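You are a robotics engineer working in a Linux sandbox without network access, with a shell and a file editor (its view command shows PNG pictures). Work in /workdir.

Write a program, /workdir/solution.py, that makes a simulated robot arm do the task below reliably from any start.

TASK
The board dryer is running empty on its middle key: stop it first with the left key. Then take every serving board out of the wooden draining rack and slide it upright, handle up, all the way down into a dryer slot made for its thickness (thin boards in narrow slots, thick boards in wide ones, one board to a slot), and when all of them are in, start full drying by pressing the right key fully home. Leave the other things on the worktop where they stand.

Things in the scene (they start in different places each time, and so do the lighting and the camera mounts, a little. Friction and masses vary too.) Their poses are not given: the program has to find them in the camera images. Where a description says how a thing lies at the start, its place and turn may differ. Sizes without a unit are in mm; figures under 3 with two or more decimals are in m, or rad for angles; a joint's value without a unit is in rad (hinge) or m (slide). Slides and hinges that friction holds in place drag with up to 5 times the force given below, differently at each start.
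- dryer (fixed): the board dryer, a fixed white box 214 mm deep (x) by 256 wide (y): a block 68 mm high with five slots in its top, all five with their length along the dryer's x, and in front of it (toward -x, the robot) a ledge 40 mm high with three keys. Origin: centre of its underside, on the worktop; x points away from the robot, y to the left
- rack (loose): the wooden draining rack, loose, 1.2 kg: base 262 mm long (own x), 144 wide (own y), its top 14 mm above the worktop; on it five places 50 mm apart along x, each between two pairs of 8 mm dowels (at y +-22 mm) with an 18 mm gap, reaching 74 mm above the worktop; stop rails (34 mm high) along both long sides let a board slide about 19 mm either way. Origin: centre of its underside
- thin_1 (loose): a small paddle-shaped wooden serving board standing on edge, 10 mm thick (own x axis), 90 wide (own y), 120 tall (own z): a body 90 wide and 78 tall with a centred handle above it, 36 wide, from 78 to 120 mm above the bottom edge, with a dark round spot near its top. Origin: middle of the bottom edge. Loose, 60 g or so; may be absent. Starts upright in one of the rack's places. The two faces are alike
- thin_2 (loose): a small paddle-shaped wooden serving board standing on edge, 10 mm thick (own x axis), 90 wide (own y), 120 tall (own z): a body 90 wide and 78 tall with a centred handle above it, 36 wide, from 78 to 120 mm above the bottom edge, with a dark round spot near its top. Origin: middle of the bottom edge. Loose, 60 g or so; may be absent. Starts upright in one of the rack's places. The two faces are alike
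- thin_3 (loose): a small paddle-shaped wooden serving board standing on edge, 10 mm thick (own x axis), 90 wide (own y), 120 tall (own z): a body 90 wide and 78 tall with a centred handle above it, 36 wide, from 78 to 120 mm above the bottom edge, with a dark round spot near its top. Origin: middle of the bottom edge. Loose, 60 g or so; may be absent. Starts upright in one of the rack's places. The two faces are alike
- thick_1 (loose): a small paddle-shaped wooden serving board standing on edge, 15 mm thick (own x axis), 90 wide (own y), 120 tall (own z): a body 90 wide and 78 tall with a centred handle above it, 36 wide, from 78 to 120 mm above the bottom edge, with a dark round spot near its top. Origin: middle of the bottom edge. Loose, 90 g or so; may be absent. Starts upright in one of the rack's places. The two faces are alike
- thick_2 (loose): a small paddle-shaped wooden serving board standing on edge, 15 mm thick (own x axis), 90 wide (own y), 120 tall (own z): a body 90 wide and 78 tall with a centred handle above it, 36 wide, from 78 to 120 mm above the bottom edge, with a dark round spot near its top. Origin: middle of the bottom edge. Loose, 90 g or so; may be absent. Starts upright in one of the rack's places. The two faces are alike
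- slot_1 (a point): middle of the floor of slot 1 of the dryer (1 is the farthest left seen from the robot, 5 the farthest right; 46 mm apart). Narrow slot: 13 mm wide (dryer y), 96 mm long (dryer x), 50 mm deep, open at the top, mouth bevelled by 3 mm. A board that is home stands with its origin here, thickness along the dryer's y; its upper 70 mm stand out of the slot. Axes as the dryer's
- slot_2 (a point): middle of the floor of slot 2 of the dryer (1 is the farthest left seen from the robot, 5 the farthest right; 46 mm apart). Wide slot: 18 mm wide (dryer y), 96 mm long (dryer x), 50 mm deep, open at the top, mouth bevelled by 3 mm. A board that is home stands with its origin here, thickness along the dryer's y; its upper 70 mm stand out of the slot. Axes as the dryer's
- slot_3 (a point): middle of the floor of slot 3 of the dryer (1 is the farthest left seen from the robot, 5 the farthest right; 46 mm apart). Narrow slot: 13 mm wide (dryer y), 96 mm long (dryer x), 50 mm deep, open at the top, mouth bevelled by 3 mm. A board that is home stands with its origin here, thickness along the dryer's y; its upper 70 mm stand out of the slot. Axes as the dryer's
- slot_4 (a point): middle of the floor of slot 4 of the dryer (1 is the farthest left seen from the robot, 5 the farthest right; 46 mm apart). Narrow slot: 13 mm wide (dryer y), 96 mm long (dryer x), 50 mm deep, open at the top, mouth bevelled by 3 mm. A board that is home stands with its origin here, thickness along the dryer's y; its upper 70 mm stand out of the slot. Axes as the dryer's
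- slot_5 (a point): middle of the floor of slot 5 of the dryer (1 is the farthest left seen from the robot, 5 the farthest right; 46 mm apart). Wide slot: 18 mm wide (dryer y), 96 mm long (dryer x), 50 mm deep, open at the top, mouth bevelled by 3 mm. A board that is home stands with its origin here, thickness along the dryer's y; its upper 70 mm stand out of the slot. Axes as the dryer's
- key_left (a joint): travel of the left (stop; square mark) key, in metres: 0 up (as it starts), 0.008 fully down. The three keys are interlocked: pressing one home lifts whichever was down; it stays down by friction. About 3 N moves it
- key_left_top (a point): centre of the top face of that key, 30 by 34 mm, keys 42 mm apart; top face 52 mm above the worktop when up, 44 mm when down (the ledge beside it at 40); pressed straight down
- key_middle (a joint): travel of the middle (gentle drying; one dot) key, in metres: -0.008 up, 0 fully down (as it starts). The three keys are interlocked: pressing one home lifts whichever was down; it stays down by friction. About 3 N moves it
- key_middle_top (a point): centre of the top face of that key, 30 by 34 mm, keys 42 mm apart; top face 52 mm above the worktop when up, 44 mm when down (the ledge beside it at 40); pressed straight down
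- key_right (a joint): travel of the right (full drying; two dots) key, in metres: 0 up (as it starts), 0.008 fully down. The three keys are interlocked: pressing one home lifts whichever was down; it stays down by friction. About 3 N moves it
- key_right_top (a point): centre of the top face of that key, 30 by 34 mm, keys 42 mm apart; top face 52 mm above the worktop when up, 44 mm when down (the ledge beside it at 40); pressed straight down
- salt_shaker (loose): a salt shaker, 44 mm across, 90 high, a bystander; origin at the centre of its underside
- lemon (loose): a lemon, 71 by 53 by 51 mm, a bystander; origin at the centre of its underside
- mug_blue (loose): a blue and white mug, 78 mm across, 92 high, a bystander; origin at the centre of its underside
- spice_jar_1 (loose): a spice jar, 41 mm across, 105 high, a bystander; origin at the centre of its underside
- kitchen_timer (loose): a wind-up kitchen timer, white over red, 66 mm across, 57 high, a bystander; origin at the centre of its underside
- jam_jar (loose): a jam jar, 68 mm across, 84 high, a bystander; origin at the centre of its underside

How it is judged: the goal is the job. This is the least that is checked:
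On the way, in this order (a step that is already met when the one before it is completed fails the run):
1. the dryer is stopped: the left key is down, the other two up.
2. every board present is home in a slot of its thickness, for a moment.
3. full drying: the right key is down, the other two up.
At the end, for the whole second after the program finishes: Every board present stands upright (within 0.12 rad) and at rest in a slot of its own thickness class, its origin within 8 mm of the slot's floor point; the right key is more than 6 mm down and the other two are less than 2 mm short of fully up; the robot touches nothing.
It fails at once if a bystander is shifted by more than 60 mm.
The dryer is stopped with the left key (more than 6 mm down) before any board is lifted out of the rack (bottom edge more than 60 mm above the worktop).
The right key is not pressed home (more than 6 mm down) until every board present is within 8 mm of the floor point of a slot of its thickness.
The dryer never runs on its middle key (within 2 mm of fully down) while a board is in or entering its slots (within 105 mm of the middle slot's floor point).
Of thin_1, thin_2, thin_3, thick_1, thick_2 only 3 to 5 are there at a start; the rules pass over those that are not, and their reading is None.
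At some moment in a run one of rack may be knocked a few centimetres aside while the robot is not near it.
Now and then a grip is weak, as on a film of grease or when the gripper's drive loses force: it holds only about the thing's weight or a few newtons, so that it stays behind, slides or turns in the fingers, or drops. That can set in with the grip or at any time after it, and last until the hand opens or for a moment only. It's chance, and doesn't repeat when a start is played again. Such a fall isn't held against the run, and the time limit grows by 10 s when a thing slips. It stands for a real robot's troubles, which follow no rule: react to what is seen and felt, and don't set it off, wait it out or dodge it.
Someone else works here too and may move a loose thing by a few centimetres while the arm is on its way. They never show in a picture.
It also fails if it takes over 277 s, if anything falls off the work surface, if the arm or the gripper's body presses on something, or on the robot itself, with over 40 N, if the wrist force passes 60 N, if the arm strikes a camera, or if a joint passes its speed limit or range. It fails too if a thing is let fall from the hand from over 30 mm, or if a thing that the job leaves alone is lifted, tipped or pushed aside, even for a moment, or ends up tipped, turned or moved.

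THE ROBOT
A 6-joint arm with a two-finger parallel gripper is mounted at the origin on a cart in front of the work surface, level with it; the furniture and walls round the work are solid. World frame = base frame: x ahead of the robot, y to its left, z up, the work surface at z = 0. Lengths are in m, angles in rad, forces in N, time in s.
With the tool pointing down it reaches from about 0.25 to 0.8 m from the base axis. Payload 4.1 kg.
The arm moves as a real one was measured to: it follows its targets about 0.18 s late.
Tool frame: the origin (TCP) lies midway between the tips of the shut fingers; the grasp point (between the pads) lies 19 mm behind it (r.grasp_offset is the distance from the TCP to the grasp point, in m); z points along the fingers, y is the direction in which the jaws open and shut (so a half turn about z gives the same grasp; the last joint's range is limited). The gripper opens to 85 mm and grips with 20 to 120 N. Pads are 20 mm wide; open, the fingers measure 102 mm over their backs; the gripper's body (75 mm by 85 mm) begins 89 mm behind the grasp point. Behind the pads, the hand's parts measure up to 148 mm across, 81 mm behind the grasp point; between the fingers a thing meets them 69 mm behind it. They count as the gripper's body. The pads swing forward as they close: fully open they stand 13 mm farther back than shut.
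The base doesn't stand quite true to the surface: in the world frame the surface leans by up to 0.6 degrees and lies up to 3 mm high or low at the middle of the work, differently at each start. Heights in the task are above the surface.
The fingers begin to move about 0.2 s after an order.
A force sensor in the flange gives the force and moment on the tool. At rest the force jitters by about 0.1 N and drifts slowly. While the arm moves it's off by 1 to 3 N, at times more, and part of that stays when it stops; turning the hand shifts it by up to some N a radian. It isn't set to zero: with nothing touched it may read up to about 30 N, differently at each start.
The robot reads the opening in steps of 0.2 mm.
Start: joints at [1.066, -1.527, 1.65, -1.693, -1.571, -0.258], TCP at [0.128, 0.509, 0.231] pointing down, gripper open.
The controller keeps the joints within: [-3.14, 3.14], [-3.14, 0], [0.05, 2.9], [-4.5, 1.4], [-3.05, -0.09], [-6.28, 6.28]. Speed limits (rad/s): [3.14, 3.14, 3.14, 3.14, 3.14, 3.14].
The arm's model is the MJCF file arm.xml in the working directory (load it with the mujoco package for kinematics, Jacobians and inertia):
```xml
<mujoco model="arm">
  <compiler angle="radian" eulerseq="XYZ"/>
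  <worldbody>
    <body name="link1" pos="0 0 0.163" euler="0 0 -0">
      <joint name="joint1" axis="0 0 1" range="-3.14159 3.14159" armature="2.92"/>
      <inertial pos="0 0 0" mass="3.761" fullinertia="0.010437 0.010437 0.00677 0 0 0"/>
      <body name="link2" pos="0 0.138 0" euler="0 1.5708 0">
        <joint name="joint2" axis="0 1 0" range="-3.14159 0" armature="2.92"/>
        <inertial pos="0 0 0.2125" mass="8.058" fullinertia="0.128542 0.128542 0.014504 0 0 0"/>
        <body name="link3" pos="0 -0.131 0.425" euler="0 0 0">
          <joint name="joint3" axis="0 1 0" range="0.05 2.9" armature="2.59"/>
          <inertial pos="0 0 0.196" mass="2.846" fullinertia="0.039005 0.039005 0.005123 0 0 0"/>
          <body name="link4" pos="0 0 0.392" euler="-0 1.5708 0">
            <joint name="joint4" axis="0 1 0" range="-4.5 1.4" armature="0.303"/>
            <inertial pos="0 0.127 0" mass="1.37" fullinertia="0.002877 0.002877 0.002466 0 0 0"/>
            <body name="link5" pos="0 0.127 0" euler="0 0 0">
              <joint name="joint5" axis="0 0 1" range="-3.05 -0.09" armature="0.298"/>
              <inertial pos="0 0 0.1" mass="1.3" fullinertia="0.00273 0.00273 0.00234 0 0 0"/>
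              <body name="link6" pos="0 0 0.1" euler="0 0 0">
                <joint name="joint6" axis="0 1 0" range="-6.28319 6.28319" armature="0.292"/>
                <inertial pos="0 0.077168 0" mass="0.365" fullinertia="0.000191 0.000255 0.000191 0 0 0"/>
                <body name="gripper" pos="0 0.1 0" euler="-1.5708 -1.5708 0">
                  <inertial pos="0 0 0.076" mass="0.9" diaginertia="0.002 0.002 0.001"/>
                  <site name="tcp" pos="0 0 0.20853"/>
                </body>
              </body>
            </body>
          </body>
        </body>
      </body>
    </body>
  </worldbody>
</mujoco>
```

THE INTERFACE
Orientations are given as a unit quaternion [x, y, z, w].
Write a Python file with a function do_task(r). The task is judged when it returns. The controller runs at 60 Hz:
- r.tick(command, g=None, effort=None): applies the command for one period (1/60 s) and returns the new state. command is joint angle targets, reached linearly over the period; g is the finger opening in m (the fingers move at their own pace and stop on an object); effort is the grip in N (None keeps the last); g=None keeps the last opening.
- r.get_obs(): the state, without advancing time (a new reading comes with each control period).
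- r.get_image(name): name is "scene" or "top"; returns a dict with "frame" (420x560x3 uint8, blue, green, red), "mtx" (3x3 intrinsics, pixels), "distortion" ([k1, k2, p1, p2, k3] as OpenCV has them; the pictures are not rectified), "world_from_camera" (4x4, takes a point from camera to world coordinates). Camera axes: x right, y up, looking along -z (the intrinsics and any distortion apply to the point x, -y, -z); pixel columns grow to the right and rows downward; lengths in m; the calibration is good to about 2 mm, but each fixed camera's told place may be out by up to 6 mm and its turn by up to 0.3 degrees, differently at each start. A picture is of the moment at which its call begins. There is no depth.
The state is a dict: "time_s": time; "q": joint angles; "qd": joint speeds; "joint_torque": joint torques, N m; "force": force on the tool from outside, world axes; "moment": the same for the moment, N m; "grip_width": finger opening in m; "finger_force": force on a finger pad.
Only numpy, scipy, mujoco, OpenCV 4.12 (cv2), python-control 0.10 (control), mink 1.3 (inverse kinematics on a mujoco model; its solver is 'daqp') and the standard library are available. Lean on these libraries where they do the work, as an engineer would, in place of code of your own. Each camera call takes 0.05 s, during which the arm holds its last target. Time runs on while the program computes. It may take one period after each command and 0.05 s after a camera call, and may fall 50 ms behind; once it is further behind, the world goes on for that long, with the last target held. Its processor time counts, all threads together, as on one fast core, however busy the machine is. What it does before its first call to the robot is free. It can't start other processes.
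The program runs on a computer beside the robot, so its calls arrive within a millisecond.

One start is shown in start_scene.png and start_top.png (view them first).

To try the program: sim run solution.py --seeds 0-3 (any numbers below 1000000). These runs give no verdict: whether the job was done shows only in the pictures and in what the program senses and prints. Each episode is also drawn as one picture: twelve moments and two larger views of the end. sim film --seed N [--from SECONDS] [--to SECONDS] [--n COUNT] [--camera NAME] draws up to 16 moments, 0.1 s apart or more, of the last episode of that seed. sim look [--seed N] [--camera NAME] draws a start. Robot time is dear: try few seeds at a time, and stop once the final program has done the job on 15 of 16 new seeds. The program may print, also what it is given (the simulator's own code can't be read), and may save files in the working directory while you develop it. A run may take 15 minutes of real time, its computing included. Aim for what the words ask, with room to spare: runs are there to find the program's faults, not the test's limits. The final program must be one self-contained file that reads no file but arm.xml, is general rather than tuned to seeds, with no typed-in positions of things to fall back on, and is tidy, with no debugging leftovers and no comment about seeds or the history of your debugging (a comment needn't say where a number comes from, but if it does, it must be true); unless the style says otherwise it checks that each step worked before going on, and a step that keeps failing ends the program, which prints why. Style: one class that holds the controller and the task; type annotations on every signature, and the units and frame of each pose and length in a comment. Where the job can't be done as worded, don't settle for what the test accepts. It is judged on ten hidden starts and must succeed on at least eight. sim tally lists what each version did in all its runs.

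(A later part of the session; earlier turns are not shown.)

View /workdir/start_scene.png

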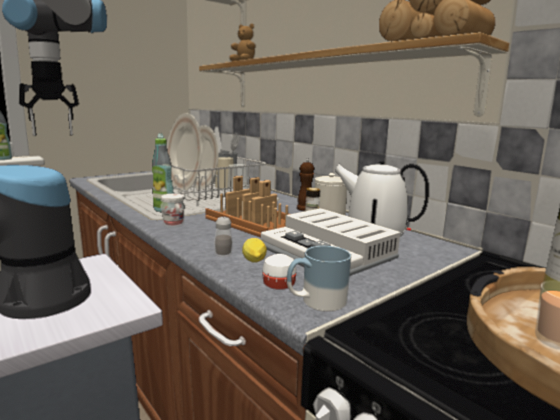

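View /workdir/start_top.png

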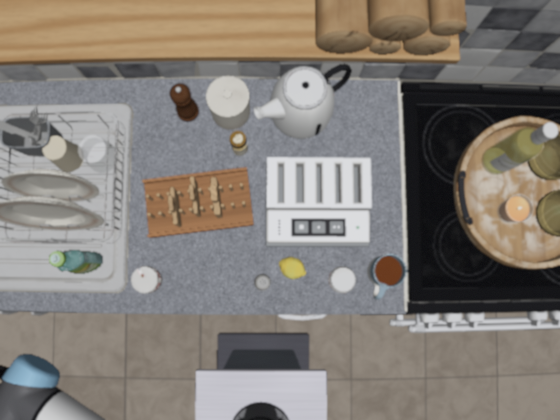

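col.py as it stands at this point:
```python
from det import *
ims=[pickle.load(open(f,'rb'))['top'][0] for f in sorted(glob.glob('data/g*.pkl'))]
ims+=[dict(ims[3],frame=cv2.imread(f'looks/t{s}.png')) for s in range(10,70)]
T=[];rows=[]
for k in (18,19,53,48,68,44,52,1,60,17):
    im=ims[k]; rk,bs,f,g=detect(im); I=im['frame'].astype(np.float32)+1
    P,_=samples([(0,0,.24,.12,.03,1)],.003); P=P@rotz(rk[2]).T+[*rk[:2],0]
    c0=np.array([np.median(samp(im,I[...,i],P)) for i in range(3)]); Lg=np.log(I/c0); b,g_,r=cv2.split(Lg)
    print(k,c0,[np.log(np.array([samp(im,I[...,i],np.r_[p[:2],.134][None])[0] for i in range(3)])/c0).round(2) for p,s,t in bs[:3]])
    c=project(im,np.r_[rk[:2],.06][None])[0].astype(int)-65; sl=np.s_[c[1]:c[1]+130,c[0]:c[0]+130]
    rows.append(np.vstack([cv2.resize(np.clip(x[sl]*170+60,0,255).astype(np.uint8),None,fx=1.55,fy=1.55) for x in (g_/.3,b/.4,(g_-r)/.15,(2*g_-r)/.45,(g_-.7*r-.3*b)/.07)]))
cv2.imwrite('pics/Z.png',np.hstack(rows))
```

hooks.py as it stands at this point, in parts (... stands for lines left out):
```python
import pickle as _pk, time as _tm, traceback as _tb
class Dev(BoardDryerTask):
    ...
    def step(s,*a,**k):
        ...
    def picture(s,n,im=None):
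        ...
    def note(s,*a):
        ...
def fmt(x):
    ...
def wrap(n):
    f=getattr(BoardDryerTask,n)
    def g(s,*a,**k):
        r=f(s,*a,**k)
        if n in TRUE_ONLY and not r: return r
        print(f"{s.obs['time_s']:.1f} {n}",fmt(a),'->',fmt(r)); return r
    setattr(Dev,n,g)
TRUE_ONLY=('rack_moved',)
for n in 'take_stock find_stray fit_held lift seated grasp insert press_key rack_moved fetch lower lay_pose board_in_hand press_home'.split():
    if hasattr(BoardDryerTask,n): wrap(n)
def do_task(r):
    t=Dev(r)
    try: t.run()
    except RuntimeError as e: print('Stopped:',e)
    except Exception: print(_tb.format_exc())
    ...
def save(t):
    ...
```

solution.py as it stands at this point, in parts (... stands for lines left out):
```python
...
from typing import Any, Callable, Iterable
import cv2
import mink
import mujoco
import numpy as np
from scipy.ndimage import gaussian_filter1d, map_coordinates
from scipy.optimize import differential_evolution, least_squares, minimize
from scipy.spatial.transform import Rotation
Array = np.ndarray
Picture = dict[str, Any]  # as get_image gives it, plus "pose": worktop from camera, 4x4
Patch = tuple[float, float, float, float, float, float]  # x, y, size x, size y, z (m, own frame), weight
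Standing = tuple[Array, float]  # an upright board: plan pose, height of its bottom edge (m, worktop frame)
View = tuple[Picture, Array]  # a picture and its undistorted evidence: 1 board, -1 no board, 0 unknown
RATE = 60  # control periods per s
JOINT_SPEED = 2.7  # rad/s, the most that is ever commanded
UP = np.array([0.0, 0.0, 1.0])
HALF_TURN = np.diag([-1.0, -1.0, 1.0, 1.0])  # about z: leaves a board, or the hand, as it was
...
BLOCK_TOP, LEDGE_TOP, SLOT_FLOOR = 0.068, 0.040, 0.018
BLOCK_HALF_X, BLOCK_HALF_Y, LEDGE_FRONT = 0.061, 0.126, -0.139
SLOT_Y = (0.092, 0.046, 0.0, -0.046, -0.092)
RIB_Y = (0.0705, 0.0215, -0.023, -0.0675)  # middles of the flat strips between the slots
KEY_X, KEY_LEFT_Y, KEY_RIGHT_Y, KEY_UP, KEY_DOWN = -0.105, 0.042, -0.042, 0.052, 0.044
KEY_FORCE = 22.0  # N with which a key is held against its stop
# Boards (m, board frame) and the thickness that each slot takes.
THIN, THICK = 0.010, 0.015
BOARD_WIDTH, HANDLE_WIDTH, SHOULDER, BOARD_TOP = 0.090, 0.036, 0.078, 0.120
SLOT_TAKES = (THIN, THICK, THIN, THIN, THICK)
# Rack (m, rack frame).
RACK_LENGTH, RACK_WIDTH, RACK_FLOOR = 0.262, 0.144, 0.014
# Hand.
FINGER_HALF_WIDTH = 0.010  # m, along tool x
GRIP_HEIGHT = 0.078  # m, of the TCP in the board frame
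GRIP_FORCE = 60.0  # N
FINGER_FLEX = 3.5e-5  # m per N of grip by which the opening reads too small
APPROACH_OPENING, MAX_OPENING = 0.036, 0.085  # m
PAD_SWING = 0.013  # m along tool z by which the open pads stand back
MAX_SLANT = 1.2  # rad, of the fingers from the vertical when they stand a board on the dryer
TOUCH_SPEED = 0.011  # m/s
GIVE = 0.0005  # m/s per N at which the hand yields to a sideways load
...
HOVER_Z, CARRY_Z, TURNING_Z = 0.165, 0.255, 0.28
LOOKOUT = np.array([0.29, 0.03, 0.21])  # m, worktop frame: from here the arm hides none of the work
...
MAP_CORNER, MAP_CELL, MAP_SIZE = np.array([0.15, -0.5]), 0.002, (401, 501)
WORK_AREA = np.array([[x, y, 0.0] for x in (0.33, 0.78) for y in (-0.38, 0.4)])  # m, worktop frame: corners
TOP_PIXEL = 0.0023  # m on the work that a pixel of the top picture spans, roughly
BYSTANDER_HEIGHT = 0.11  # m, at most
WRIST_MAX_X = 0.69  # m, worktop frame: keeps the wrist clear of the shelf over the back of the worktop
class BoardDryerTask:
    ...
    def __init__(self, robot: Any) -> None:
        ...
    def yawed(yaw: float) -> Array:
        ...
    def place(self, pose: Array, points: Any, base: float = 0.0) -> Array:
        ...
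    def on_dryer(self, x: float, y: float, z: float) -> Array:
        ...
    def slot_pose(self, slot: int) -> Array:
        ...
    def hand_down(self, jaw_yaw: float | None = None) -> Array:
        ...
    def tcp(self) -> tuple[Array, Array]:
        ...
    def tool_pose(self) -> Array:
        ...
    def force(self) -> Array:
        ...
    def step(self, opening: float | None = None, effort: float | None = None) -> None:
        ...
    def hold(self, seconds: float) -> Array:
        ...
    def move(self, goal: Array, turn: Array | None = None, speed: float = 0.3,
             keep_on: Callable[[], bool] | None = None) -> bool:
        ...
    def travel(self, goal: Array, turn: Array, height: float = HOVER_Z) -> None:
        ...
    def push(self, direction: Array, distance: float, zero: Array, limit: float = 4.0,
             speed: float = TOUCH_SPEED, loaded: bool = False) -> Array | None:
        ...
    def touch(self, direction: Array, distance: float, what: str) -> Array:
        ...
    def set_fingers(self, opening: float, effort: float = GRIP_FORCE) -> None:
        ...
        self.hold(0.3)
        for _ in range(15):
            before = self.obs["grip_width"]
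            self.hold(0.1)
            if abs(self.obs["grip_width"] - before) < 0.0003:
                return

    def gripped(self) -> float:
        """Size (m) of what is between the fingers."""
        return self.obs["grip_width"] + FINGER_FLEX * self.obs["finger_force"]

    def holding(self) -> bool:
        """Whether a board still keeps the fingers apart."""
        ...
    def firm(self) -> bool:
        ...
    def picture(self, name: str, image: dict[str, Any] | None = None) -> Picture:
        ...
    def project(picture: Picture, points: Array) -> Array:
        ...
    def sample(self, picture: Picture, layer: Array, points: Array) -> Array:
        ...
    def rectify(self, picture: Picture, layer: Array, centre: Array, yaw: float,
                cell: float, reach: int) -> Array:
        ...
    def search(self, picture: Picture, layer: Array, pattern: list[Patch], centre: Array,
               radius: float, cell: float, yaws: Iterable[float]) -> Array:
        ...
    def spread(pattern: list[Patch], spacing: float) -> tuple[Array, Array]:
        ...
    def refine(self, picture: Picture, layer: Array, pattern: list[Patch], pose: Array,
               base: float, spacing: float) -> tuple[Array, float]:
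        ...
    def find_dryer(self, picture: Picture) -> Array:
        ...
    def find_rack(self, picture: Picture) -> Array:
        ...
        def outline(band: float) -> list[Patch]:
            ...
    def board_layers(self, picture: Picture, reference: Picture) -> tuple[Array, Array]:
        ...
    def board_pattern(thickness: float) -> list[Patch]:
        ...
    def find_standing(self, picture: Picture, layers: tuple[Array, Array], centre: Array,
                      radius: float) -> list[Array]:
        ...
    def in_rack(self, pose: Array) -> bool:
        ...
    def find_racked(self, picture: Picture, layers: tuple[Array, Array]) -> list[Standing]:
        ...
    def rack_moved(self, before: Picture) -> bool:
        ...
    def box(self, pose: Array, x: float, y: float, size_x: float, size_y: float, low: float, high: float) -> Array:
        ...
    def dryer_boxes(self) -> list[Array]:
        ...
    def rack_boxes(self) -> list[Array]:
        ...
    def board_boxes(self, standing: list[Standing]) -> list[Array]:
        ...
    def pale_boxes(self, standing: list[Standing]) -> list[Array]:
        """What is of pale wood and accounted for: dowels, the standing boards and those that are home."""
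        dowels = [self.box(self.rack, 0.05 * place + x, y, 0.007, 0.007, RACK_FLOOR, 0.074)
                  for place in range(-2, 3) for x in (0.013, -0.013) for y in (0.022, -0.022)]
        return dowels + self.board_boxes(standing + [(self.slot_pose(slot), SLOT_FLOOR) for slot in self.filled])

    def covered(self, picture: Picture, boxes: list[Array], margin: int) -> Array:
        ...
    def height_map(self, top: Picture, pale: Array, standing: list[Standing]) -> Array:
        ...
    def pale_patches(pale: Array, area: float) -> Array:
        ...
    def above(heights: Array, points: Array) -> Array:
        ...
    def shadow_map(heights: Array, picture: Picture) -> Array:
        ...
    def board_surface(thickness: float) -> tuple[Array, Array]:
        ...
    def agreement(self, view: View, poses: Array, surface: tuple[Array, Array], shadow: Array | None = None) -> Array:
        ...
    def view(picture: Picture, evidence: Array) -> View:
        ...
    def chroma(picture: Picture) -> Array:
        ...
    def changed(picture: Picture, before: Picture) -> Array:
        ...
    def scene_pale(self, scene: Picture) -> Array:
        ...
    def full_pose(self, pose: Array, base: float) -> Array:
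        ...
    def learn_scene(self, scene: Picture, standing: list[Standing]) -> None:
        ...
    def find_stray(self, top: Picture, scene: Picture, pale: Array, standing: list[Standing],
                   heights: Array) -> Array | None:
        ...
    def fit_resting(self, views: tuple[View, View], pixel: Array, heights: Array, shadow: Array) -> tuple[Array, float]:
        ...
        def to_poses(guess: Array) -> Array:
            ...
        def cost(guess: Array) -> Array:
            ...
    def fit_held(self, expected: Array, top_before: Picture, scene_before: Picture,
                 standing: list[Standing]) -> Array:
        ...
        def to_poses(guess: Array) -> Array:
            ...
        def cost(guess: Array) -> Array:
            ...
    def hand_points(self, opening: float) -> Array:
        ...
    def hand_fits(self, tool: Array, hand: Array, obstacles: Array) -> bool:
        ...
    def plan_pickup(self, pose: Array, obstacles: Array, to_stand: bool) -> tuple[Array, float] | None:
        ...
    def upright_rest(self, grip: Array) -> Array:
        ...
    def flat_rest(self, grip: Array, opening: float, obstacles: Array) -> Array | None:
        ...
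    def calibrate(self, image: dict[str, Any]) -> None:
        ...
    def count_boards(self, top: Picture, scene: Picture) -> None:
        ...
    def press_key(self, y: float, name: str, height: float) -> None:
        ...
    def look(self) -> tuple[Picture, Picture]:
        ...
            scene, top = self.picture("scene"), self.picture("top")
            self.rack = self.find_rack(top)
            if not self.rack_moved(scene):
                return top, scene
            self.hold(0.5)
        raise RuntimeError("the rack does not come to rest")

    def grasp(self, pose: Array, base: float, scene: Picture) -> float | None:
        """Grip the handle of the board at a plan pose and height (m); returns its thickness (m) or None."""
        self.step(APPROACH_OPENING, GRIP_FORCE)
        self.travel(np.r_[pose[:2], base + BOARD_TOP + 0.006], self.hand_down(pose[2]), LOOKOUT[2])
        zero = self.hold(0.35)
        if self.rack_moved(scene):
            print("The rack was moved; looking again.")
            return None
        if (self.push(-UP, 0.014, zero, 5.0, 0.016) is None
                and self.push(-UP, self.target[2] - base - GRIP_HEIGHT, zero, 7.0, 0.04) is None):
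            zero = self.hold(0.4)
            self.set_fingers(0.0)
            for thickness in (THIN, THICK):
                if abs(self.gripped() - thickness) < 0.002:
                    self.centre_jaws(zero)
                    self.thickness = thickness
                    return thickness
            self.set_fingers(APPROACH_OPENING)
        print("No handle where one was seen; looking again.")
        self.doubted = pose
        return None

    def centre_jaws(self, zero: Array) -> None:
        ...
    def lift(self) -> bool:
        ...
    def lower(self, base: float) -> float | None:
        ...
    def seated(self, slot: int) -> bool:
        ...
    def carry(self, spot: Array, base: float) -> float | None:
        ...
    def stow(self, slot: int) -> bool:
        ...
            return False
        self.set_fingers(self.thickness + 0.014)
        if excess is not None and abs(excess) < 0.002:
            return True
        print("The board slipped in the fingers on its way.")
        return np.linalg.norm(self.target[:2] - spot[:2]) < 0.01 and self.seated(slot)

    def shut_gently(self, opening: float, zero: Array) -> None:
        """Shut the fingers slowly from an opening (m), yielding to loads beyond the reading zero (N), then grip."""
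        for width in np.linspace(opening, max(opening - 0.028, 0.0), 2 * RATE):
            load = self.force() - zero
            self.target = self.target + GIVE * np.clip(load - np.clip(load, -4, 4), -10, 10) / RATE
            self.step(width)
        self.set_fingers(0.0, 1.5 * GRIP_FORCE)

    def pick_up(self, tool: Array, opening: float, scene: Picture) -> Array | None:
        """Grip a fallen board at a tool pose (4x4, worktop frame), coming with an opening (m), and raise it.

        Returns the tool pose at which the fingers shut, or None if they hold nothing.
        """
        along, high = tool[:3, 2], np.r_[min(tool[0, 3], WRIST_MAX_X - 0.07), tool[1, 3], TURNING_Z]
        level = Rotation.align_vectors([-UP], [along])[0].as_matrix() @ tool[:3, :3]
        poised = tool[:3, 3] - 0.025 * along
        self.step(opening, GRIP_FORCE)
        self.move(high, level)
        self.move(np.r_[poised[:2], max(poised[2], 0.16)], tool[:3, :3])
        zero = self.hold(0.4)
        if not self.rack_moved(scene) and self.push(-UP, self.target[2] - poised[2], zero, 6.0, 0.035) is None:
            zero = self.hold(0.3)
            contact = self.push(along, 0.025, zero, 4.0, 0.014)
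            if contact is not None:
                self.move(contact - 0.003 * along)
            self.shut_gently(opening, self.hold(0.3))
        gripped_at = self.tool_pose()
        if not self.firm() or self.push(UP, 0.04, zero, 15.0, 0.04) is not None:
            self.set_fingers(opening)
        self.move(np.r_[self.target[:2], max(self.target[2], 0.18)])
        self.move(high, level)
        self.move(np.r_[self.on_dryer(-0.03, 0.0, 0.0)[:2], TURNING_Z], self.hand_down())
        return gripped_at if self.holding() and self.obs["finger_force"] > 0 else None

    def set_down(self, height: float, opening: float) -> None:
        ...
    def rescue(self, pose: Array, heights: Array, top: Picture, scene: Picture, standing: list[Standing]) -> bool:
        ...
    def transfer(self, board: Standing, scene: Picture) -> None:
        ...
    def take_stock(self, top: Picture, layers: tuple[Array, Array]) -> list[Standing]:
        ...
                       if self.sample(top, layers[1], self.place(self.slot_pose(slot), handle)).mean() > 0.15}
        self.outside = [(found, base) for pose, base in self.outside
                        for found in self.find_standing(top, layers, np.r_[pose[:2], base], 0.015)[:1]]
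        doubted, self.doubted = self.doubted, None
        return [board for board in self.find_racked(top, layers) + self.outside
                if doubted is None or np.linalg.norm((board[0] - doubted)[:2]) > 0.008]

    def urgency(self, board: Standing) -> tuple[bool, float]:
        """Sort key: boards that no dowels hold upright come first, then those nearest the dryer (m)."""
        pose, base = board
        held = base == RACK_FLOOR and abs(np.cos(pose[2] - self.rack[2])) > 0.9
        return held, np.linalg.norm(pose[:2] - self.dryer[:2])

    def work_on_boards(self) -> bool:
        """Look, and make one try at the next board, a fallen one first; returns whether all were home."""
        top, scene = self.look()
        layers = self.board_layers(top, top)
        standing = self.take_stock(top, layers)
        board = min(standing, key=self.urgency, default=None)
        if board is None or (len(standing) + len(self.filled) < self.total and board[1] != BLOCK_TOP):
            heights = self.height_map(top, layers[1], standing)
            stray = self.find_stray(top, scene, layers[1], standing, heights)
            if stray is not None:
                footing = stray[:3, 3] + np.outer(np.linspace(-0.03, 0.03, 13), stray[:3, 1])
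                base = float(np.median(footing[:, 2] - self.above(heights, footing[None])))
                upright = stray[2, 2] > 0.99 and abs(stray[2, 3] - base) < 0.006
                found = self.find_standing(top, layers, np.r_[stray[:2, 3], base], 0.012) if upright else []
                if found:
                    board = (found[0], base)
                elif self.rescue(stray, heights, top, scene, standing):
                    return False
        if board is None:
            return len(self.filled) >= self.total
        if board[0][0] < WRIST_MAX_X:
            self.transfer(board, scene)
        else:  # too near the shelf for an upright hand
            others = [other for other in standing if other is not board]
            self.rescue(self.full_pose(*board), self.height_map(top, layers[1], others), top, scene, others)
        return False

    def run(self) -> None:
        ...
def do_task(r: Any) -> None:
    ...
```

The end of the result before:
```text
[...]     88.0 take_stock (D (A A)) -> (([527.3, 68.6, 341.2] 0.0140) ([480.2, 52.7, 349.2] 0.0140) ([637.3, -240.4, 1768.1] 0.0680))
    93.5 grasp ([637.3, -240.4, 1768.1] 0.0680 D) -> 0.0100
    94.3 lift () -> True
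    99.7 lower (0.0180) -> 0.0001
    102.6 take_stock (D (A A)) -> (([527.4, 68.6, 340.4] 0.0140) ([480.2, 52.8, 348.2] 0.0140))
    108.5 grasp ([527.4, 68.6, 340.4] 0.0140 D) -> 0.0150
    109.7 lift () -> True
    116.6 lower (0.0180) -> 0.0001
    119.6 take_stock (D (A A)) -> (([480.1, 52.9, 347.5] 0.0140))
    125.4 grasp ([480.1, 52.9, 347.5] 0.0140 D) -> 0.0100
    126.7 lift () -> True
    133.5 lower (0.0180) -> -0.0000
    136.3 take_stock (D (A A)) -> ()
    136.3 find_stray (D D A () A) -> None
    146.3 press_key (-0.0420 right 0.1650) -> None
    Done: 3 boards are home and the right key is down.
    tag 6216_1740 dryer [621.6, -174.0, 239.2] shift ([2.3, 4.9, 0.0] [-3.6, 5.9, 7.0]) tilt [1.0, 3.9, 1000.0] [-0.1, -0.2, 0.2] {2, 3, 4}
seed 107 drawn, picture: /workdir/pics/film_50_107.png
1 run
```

```bash
cd /workdir && cat > ends.py <<'E'
import cv2,sys,glob,numpy as np,os
T=[]
for s in sys.argv[1:]:
    a=cv2.imread(max(glob.glob(f'pics/film_*_{s}.png'),key=os.path.getmtime))
    t=np.hstack([a[725:1015,150:480],a[780:1070,760:1130]]); cv2.putText(t,s,(5,20),0,.7,(0,255,255),2); T.append(t)
if len(T)%2: T.append(T[0]*0)
cv2.imwrite('pics/Z.png',np.vstack([np.hstack(T[i:i+2]) for i in range(0,len(T),2)]))
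E
python ends.py 100 101 102 103 104 105 106
```

View /workdir/pics/Z.png

View /workdir/pics/film_48_104.png

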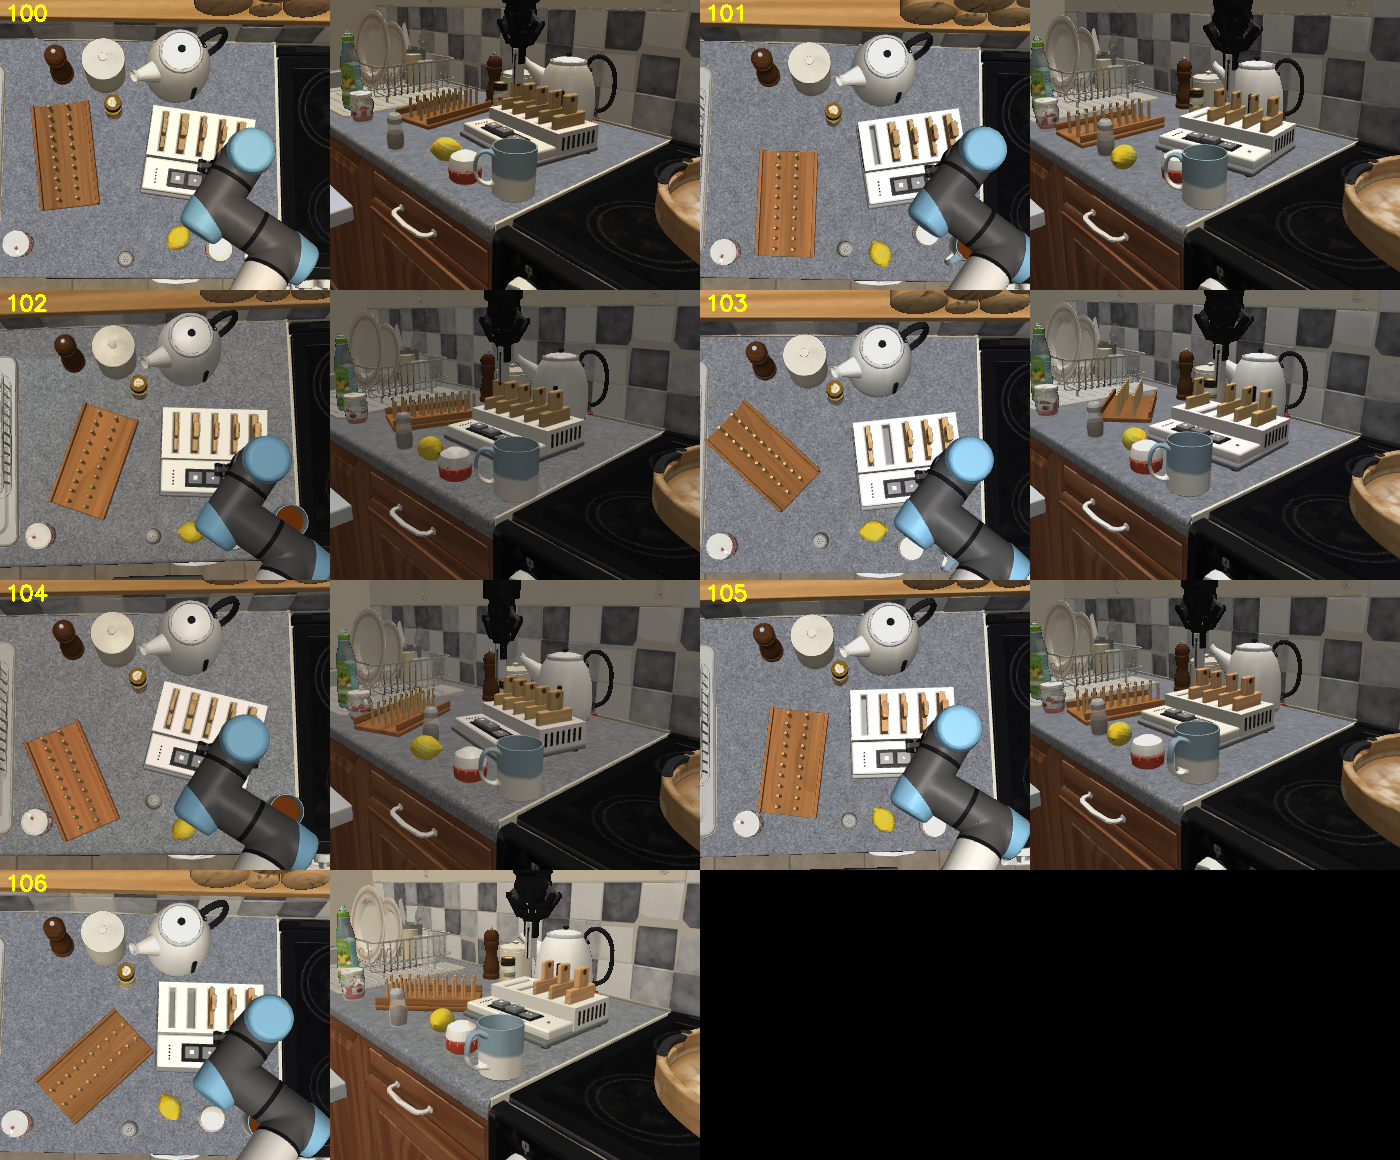

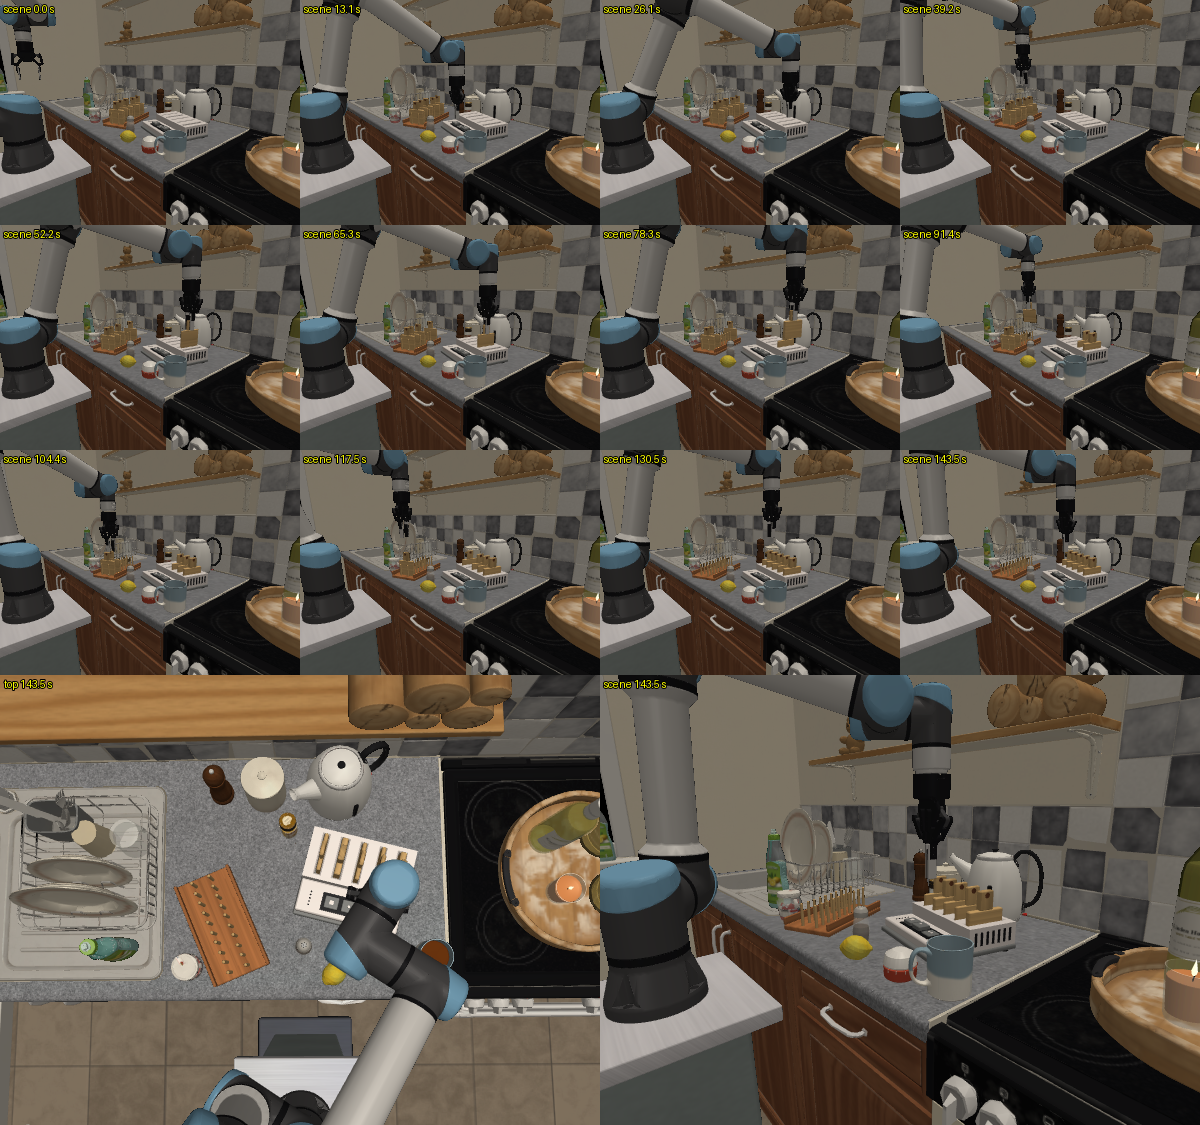

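```bash
cd /workdir && cat > x.py <<'E'
_w=Dev.work_on_boards
def w(s):
    if s.filled: raise RuntimeError('enough')
    return _w(s)
Dev.work_on_boards=w
E
cat solution.py hooks.py x.py > dev.py; sim run dev.py --seeds 104
```

```text
seed 104: ran (67.9 s, 2.03 s of it while the program computed)
  peaks (forces smoothed over 0.04 s; joint_speed as a share of its limit): {'wrist_N': 26.54, 'joint_speed': 0.71}; upsets: ['rack knocked at 29.4 s']
  printed:
    35.5 press_key (0.0420 left 0.0800) -> None
    37.6 take_stock (D (A A)) -> (([394.3, 151.6, 393.3] 0.0140) ([484.2, 194.9, 392.8] 0.0140) ([429.6, 172.6, 387.8] 0.0140) ([527.2, 196.1, 410.6] 0.0140) ([573.9, 214.4, 409.9] 0.0140))
    42.8 grasp ([527.2, 196.1, 410.6] 0.0140 D) -> 0.0100
    44.1 lift () -> True
    48.3 lower (0.0180) -> 0.0495
    The board missed the slot's mouth; standing it on the dryer to grip it afresh.
    52.1 lower (0.0680) -> -0.0002
    54.7 take_stock (D (A A)) -> (([385.0, 147.1, 397.0] 0.0140) ([474.5, 190.8, 398.4] 0.0140) ([573.4, 214.7, 391.6] 0.0140) ([420.1, 168.6, 396.8] 0.0140) ([588.4, -212.8, 1319.6] 0.0680))
    59.8 grasp ([588.4, -212.8, 1319.6] 0.0680 D) -> 0.0100
    60.6 lift () -> True
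    66.1 lower (0.0180) -> 0.0001
    Stopped: enough
    tag 6062_1451 dryer [606.2, -145.1, -257.0] shift ([5.1, -1.0, 0.0] [-1.4, 3.5, 6.7]) tilt [2.5, -4.6, 1000.0] [-0.1, 0.2, 0.8] {3}
seed 104 drawn, picture: /workdir/pics/film_51_104.png
1 run
```

```bash
cd /workdir && python - <<'E'
import pickle,numpy as np,cv2
np.set_printoptions(suppress=True,linewidth=170,precision=1)
d=pickle.load(open('data/r6062_1451.pkl','rb')); l=d['log']
i0=np.searchsorted(l[:,0],40.0)
for a,b,st in((40,44.2,5),(47.3,48.4,4)):
  for r in l[np.searchsorted(l[:,0],a):np.searchsorted(l[:,0],b):st]: print(round(r[0],2),r[1:4]*1e3,r[4:7]*1e3,r[7:10]-l[i0,7:10],(r[10:13]-l[i0,10:13])*10,round(r[13]*1e3,1),round(r[14]))
T=[cv2.resize(i[2]['frame'][140:300,130:270],None,fx=5,fy=5,interpolation=cv2.INTER_CUBIC) for i in d['ims'] if i[1]=='top' and i[0]>36][:2]
cv2.imwrite('pics/Z.png',np.hstack(T))
E
```

View /workdir/pics/Z.png

```text
40.0 [527.2 196.1 140. ] [527.2 196.1 142. ] [0. 0. 0.] [0. 0. 0.] 36.0 0
40.08 [527.2 196.1 140. ] [527.2 196.1 140.8] [-0.1 -1.   0.5] [ 0.1 -0.   0.2] 36.0 0
40.22 [527.2 196.1 139.5] [527.2 196.1 140.2] [-0.3 -1.   0.8] [ 0.1 -0.   0.2] 36.0 0
40.3 [527.2 196.1 138.1] [527.2 196.1 139.9] [-0.1 -0.6  0.8] [0.1 0.  0. ] 36.0 0
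40.38 [527.2 196.1 136.8] [527.2 196.1 139.2] [-0.4 -0.5  0.9] [ 0.1  0.1 -0. ] 36.0 0
40.47 [527.2 196.1 135.4] [527.2 196.1 138.1] [-0.4 -1.1  1.1] [0.1 0.1 0.1] 36.0 0
40.55 [527.2 196.1 134.1] [527.2 196.1 136.8] [-0.3 -0.6  1.1] [0.2 0.  0.1] 36.0 0
40.63 [527.2 196.1 132.7] [527.2 196.1 135.5] [0.2 0.1 0.6] [ 0.  -0.   0.1] 36.0 0
40.72 [527.2 196.1 131.4] [527.2 196.1 134.2] [ 0.8 -0.4  0.7] [ 0.  -0.  -0.1] 36.0 0
40.8 [527.2 196.1 130. ] [527.2 196.1 132.9] [0.4 0.  0.9] [-0.   0.1 -0.1] 36.0 0
40.88 [527.2 196.1 128.7] [527.2 196.1 131.5] [ 0.5 -0.2  1.3] [0.2 0.1 0. ] 36.0 0
40.97 [527.2 196.1 127.3] [527.2 196.1 130.2] [-0.1 -0.4  1.4] [0.  0.2 0. ] 36.0 0
41.05 [527.2 196.1 126. ] [527.2 196.1 128.8] [ 0.1 -0.6  0.8] [ 0. -0.  0.] 36.0 0
41.13 [527.2 196.1 122.7] [527.2 196.1 127.4] [ 0.5 -0.7  0.7] [0.  0.1 0. ] 36.0 0
41.22 [527.2 196.1 119.3] [527.2 196.1 125.4] [1.1 0.4 0.2] [-0.  -0.2 -0. ] 36.0 0
41.3 [527.2 196.1 116. ] [527.2 196.1 122.6] [-0.5 -0.2  0.8] [-0.  -0.1 -0. ] 36.0 0
41.38 [527.2 196.1 112.7] [527.2 196.1 119.5] [-0.6 -0.8  1.6] [ 0.1  0.2 -0. ] 36.0 0
41.47 [527.2 196.1 109.3] [527.2 196.1 116.3] [ 0.3 -0.9  1.2] [ 0.   0.1 -0. ] 36.0 0
41.55 [527.2 196.1 106. ] [527.2 196.1 113. ] [-0.1 -0.7  1.1] [0.1 0.  0. ] 36.0 0
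41.63 [527.2 196.1 102.7] [527.2 196.1 109.7] [-0.4 -0.6  1.2] [-0.   0.1 -0. ] 36.0 0
41.72 [527.2 196.1  99.3] [527.2 196.1 106.4] [-0.4 -0.4  0.4] [-0.1 -0.1 -0.1] 36.0 0
41.8 [527.2 196.1  96. ] [527.2 196.1 103. ] [ 0.7 -0.5  0.3] [ 0.2 -0.1 -0. ] 36.0 0
41.88 [527.2 196.1  92.7] [527.2 196.1  99.7] [-0.6  0.3  0.8] [ 0.  -0.1  0. ] 36.0 0
41.97 [527.2 196.1  92. ] [527.2 196.1  96.4] [-0.   0.7  0.8] [ 0.  -0.  -0.1] 36.0 0
42.05 [527.2 196.1  92. ] [527.1 196.1  94. ] [0.1 0.5 0.2] [ 0.  -0.  -0.1] 36.0 0
42.13 [527.2 196.1  92. ] [527.1 196.1  92.8] [0.4 0.5 1.2] [ 0.1  0.2 -0.3] 36.0 0
42.22 [527.2 196.1  92. ] [527.2 196.1  92.3] [0.6 0.4 0.6] [ 0.  -0.  -0.1] 36.0 0
42.3 [527.2 196.1  92. ] [527.2 196.1  92.1] [0.4 0.4 0.7] [ 0.1  0.1 -0.1] 36.0 0
42.38 [527.2 196.1  92. ] [527.2 196.1  92.1] [ 0.3 -0.   0.8] [ 0.   0.2 -0.1] 36.0 0
42.47 [527.2 196.1  92. ] [527.2 196.1  92. ] [ 0.7 -0.1  1. ] [ 0.   0.1 -0.1] 36.0 0
42.55 [527.2 196.1  92. ] [527.2 196.1  92. ] [0.4 0.  0.7] [ 0.2  0.  -0.1] 30.2 0
42.63 [527.2 196.1  92. ] [527.2 196.1  92. ] [ 0.5 -0.2  0.6] [ 0.1  0.1 -0.1] 17.6 0
42.72 [527.2 196.1  92. ] [527.8 196.3  92.4] [ 0.8 -0.2  1.7] [ 0.4 -0.7 -0. ] 7.7 62
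42.8 [527.2 196.1  92. ] [527.2 196.1  92. ] [ 0.5 -0.3  1.9] [ 0.2  0.7 -0.1] 7.7 63
42.88 [527.2 196.1  92.2] [527.2 196.1  92. ] [ 0.4 -0.4  1.7] [ 0.2  0.5 -0. ] 7.7 63
42.97 [527.2 196.1  94.3] [527.2 196.1  92.1] [0.4 0.1 0.8] [ 0.2  0.1 -0.1] 7.7 63
43.05 [527.2 196.1  99.9] [527.1 196.   92.9] [0.6 0.6 0.2] [ 0.1  0.1 -0.2] 7.7 63
43.13 [527.2 196.1 109.5] [527.  196.   95.7] [ 0.1 -0.4 -1.1] [-0.1 -0.1 -0.1] 7.7 63
43.22 [527.2 196.1 123.1] [527.  196.  101.4] [ 0.4 -0.  -0.6] [ 0.1 -0.  -0.1] 7.7 62
43.3 [527.2 196.1 140. ] [527.1 196.  110.8] [-0.2 -0.3 -0.8] [-0.  -0.1 -0. ] 7.7 62
43.38 [527.2 196.1 159.3] [527.2 196.1 123.9] [ 0.2 -0.1 -1.8] [-0.1 -0.2 -0.1] 7.7 62
43.47 [527.2 196.1 179.6] [527.4 196.1 140. ] [-0.2  0.  -0.1] [-0. -0.  0.] 7.7 62
43.55 [527.2 196.1 199.5] [527.6 196.1 158.3] [ 0.1 -0.2 -0.5] [-0.  -0.1  0. ] 7.7 62
43.63 [527.2 196.1 217.5] [527.8 196.1 177.6] [ 0.7 -1.1 -1.7] [-0.  -0.1 -0. ] 7.7 62
43.72 [527.2 196.1 232.6] [527.9 196.2 196.6] [-0.7  0.8 -1.2] [-0.1 -0.1  0. ] 7.7 62
43.8 [527.2 196.1 243.8] [527.9 196.2 214. ] [ 0.1  0.1 -1. ] [-0.1 -0.3  0.1] 7.7 62
43.88 [527.2 196.1 250.9] [527.8 196.1 228.7] [0.5 0.  0.6] [-0.1 -0.1 -0.1] 7.7 62
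43.97 [527.2 196.1 254.3] [527.6 196.1 240. ] [-0.7  1.7  0.7] [-0.  -0.2 -0.1] 7.7 62
44.05 [527.2 196.1 255. ] [527.5 196.1 247.5] [ 0.5  0.3 -0.1] [-0.1 -0.2  0.1] 7.7 62
44.13 [527.3 195.6 255. ] [527.4 196.1 251.7] [ 0.3  0.3 -0.5] [-0.1 -0.  -0.1] 7.7 62
47.3 [ 594.5 -189.6  161. ] [ 594.5 -189.6  166.2] [ 0.5 -1.5 -0.3] [-2.4 -0.1  0.3] 7.7 62
47.37 [ 594.5 -189.6  159. ] [ 594.5 -189.6  164.2] [ 0.4 -1.9 -0.1] [-2.6 -0.   0.2] 7.7 62
47.43 [ 594.5 -189.6  157. ] [ 594.5 -189.6  162.2] [ 0.6 -1.2 -0.1] [-2.4 -0.   0.1] 7.7 62
47.5 [ 594.5 -189.6  155. ] [ 594.5 -189.6  160.2] [ 1.  -2.   0.5] [-2.4 -0.1  0.3] 7.7 62
47.57 [ 594.5 -189.6  153. ] [ 594.5 -189.6  158.2] [ 0.9 -1.4  0.2] [-2.3 -0.1  0.2] 7.7 62
47.63 [ 594.5 -189.6  151. ] [ 594.5 -189.6  156.2] [ 0.8 -1.3 -0.1] [-2.4  0.   0.4] 7.7 62
47.7 [ 594.5 -189.6  149.5] [ 594.5 -189.6  154.2] [ 1.2 -1.3  0.7] [-2.4 -0.   0.3] 7.7 62
47.77 [ 594.5 -189.6  148.6] [ 594.5 -189.6  152.3] [ 1.5 -0.7 -0.4] [-2.3 -0.2  0.3] 7.7 62
47.83 [ 594.5 -189.6  147.7] [ 594.5 -189.6  150.7] [ 1.6 -0.5 -0. ] [-2.6 -0.1  0.1] 7.7 62
47.9 [ 594.5 -189.6  146.7] [ 594.5 -189.6  149.5] [ 2.  -0.1  0.2] [-2.4 -0.   0.2] 7.7 62
47.97 [ 594.5 -189.6  145.8] [ 594.5 -189.6  148.4] [ 1.  -0.1  0.6] [-2.4  0.   0. ] 7.7 62
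48.03 [ 594.5 -189.6  144.9] [ 594.5 -189.6  147.4] [ 1.3 -0.7  0. ] [-2.5 -0.   0.2] 7.7 62
48.1 [ 594.5 -189.6  144. ] [ 594.5 -189.6  146.4] [ 1.  -1.4  0. ] [-2.5 -0.   0.3] 7.7 62
48.17 [ 594.5 -189.6  143. ] [ 594.6 -189.6  145.6] [ 0.8 -0.9  6.3] [-1.3  0.3  0.2] 7.7 63
48.23 [ 594.7 -189.7  146. ] [ 594.9 -189.8  145.3] [-1.6  0.2 14.9] [2.9 9.2 0.7] 7.7 64
48.3 [ 594.7 -189.7  146. ] [ 594.8 -189.7  145.5] [-0.7 -1.   7.1] [0.5 6.4 0.4] 7.7 63
48.37 [ 594.7 -189.7  147.9] [ 594.7 -189.7  145.7] [ 0.1 -0.9  3.2] [-1.2  3.2  0.3] 7.7 63
```

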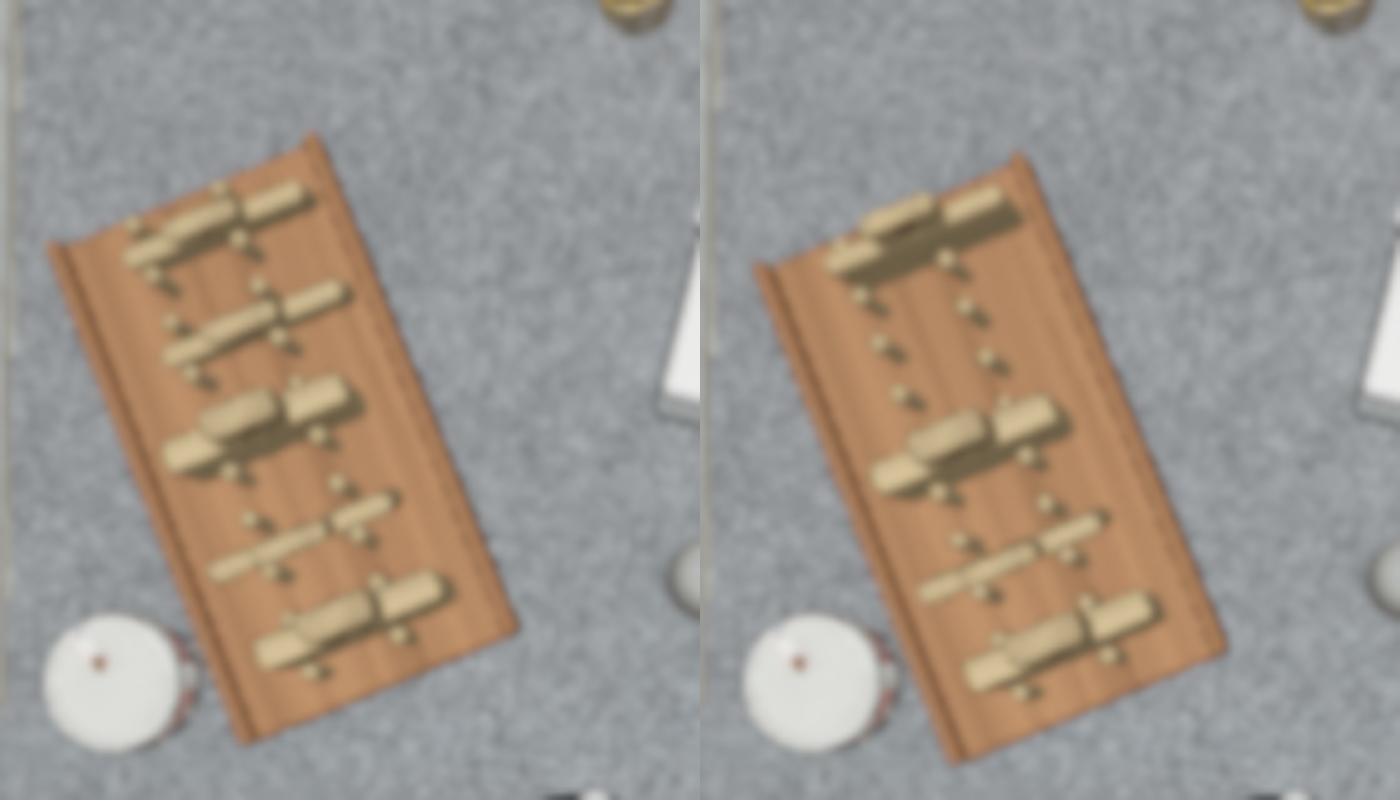

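```bash
cd /workdir && sed -e 's/^    if len(bs)!=truth.*/    o=np.array([(t.yawed(t.rack[2]).T@(b[0]-t.rack))[0] for b in bs if t.urgency(b)[0]]); O.append((o+.025)%.05-.025)/' -e 's/^bad=0;/O=[];bad=0;/' tdet.py > t2.py; cat >> t2.py <<'E'
m=np.array([o.mean() for o in O])*1e3; print('mean',m.mean().round(2),m.std().round(2),m.min().round(1),m.max().round(1)); a=np.concatenate(O)*1e3; print(np.percentile(a,[0,5,25,50,75,95,100]).round(1))
E
python t2.py | tail -2; python - <<'E'
import pickle,numpy as np,glob
np.set_printoptions(suppress=True,linewidth=170,precision=1)
d=pickle.load(open('data/r6062_1451.pkl','rb')); l=d['log']
i0=np.searchsorted(l[:,0],42.4)
for r in l[i0+12:i0+26]: print(round(r[0],2),r[4:7]*1e3,r[7:10]-l[i0,7:10],(r[10:13]-l[i0,10:13])*10,round(r[13]*1e3,1),round(r[14]))
E
```

```text
mean 0.98 1.46 -2.5 4.1
[-3.  -1.4 -0.1  1.   2.1  3.5  4.5]
42.6 [527.2 196.1  92. ] [ 0.2 -0.2 -0.3] [-0.1 -0.1  0.2] 22.5 0
42.62 [527.2 196.1  92. ] [ 0.2 -0.2 -0.2] [-0.  -0.   0.2] 20.2 0
42.63 [527.2 196.1  92. ] [ 0.3 -0.4 -0.6] [-0.  -0.   0.1] 17.6 0
42.65 [527.2 196.1  92. ] [ 0.6  0.2 -0.1] [ 1.9 -2.7 -0.1] 15.1 2
42.67 [527.4 196.2  92.1] [9.  3.6 0.7] [ 12.7 -29.6  -1.5] 12.8 13
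42.68 [527.8 196.3  92.3] [11.6  4.6 -1.7] [ 15.2 -38.9  -2.1] 10.4 19
42.7 [528.1 196.4  92.5] [0.3 3.5 1.7] [ 6.1 -0.6  0.4] 8.1 46
42.72 [527.8 196.3  92.4] [ 0.6 -0.4  0.5] [ 0.3 -0.8  0.2] 7.7 62
42.73 [527.5 196.2  92.2] [-0.1 -1.  -0.3] [-0.5  0.7  0.2] 7.7 62
42.75 [527.3 196.1  92.1] [ 0.4 -0.8 -0.4] [-0.1  0.6  0.2] 7.7 62
42.77 [527.2 196.1  92. ] [ 0.1 -0.9  0.8] [-0.2  1.2  0.2] 7.7 63
42.78 [527.2 196.1  92. ] [ 0.2 -0.8  1.3] [-0.1  0.7  0.3] 7.7 63
42.8 [527.2 196.1  92. ] [ 0.3 -0.6  0.8] [0.1 0.7 0.1] 7.7 63
42.82 [527.2 196.1  92. ] [ 0.3 -0.6  0.6] [0.1 0.6 0.2] 7.7 63
```

```bash
cd /workdir && python - <<'E'
s=open('solution.py').read()
def rep(a,b):
    global s
    assert s.count(a)==1,a
    s=s.replace(a,b)
a=s.index('    def shut_gently('); b=s.index('    def pick_up(')
s=s[:a]+s[b:]
rep('''    def gripped(self)''','''    def shut_gently(self, opening: float, zero: Array, effort: float = GRIP_FORCE) -> None:
        """Shut the fingers slowly from an opening (m) and grip (N); the hand yields to any load beyond zero (N)."""
        for width in np.linspace(opening, max(opening - 0.028, 0.0), 2 * RATE):
            load = self.force() - zero
            self.target = self.target + GIVE * np.clip(load - np.clip(load, -2, 2), -10, 10) / RATE
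            self.step(width)
        self.set_fingers(0.0, effort)

    def gripped(self)''')
rep("self.shut_gently(opening, self.hold(0.3))","self.shut_gently(opening, self.hold(0.3), 1.5 * GRIP_FORCE)")
rep('''            zero = self.hold(0.4)
            self.set_fingers(0.0)
''','''            self.move(self.target - self.lean((pose, base)))
            zero = self.hold(0.4)
            self.shut_gently(APPROACH_OPENING, zero)
''')
rep('''    def grasp(''','''    def between_dowels(self, board: Standing) -> bool:
        """Whether a board stands across the rack, where the dowels hold it."""
        return board[1] == RACK_FLOOR and abs(np.cos(board[0][2] - self.rack[2])) > 0.9

    def lean(self, board: Standing) -> Array:
        """How far (m, worktop frame) a board's handle leans out of the gap in which it can stand upright."""
        along = self.yawed(self.rack[2])[:, 0]
        offset = ((board[0] - self.rack)[:2] @ along[:2] + RACK_PITCH / 2) % RACK_PITCH - RACK_PITCH / 2
        if not self.between_dowels(board) or abs(offset) > 0.017:
            return np.zeros(3)
        return (offset - np.clip(offset, -0.002, 0.002)) * along

    def grasp(''')
a=s.index('    def urgency('); b=s.index('    def work_on_boards(')
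s=s[:a]+s[b:]
rep('''        board = min(standing, key=self.urgency, default=None)
''','''        # Boards that could topple come first, then those nearest the dryer.
        board = min(standing, key=lambda b: (self.between_dowels(b), np.linalg.norm(b[0][:2] - self.dryer[:2])),
                    default=None)
''')
rep("RACK_LENGTH, RACK_WIDTH, RACK_FLOOR = 0.262, 0.144, 0.014","RACK_LENGTH, RACK_WIDTH, RACK_FLOOR, RACK_PITCH = 0.262, 0.144, 0.014, 0.05")
rep("0.05 * place + x","RACK_PITCH * place + x")
open('solution.py','w').write(s)
h=open('hooks.py').read().replace("'take_stock find","'lean find_rack take_stock find"); open('hooks.py','w').write(h)
E
awk 'length>120' solution.py; cat solution.py hooks.py > dev.py; sim run dev.py --seeds 104
```

```text
seed 104: ran (137.56 s, 3.09 s of it while the program computed)
  peaks (forces smoothed over 0.04 s; joint_speed as a share of its limit): {'wrist_N': 26.43, 'joint_speed': 0.73}; upsets: ['rack knocked at 29.4 s']
  printed:
    25.8 find_rack (D) -> [519.2, 170.0, 386.5]
    35.6 press_key (0.0420 left 0.0800) -> None
    37.6 find_rack (D) -> [482.7, 193.3, 388.7]
    37.6 take_stock (D (A A)) -> (([394.4, 151.6, 394.2] 0.0140) ([484.1, 194.9, 392.3] 0.0140) ([429.7, 172.6, 388.1] 0.0140) ([527.1, 196.1, 410.2] 0.0140) ([573.8, 214.4, 411.9] 0.0140))
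    41.9 lean (([527.1, 196.1, 410.2] 0.0140)) -> [-5.4, -2.2, -0.0]
    44.9 grasp ([527.1, 196.1, 410.2] 0.0140 D) -> 0.0100
    46.1 lift () -> True
    52.6 lower (0.0180) -> -0.0001
    55.4 find_rack (D) -> [482.7, 193.3, 388.7]
    55.4 take_stock (D (A A)) -> (([394.3, 151.6, 393.9] 0.0140) ([484.1, 194.9, 392.7] 0.0140) ([429.7, 172.6, 386.5] 0.0140) ([573.9, 214.4, 410.2] 0.0140))
    59.7 lean (([573.9, 214.4, 410.2] 0.0140)) -> [-5.2, -2.1, -0.0]
    62.7 grasp ([573.9, 214.4, 410.2] 0.0140 D) -> 0.0100
    64.0 lift () -> True
    70.4 lower (0.0180) -> -0.0002
    73.1 find_rack (D) -> [482.7, 193.3, 388.7]
    73.1 take_stock (D (A A)) -> (([394.4, 151.6, 394.3] 0.0140) ([484.2, 194.9, 392.9] 0.0140) ([429.7, 172.6, 388.8] 0.0140))
    77.3 lean (([484.2, 194.9, 392.9] 0.0140)) -> [0.0, 0.0, 0.0]
    80.2 grasp ([484.2, 194.9, 392.9] 0.0140 D) -> 0.0150
    81.5 lift () -> True
    88.1 lower (0.0180) -> -0.0000
    90.9 find_rack (D) -> [482.7, 193.3, 388.7]
    90.9 take_stock (D (A A)) -> (([394.3, 151.6, 393.7] 0.0140) ([429.7, 172.6, 389.3] 0.0140))
    95.2 lean (([429.7, 172.6, 389.3] 0.0140)) -> [-4.5, -1.9, -0.0]
    98.1 grasp ([429.7, 172.6, 389.3] 0.0140 D) -> 0.0100
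    99.4 lift () -> True
    105.6 lower (0.0180) -> -0.0001
    108.3 find_rack (D) -> [482.7, 193.3, 388.7]
    108.3 take_stock (D (A A)) -> (([394.3, 151.7, 393.9] 0.0140))
    112.5 lean (([394.3, 151.7, 393.9] 0.0140)) -> [0.4, 0.2, 0.0]
    115.4 grasp ([394.3, 151.7, 393.9] 0.0140 D) -> 0.0150
    116.7 lift () -> True
    123.0 lower (0.0180) -> -0.0000
    125.6 find_rack (D) -> [482.7, 193.3, 388.7]
    125.6 take_stock (D (A A)) -> ()
    125.6 find_stray (D D A () A) -> None
    135.2 press_key (-0.0420 right 0.1650) -> None
    Done: 5 boards are home and the right key is down.
    tag 6062_1451 dryer [606.2, -145.1, -257.0] shift ([5.1, -1.0, 0.0] [-1.4, 3.5, 6.7]) tilt [2.5, -4.6, 1000.0] [-0.1, 0.2, 0.8] {0, 1, 2, 3, 4}
seed 104 drawn, picture: /workdir/pics/film_52_104.png
1 run
```

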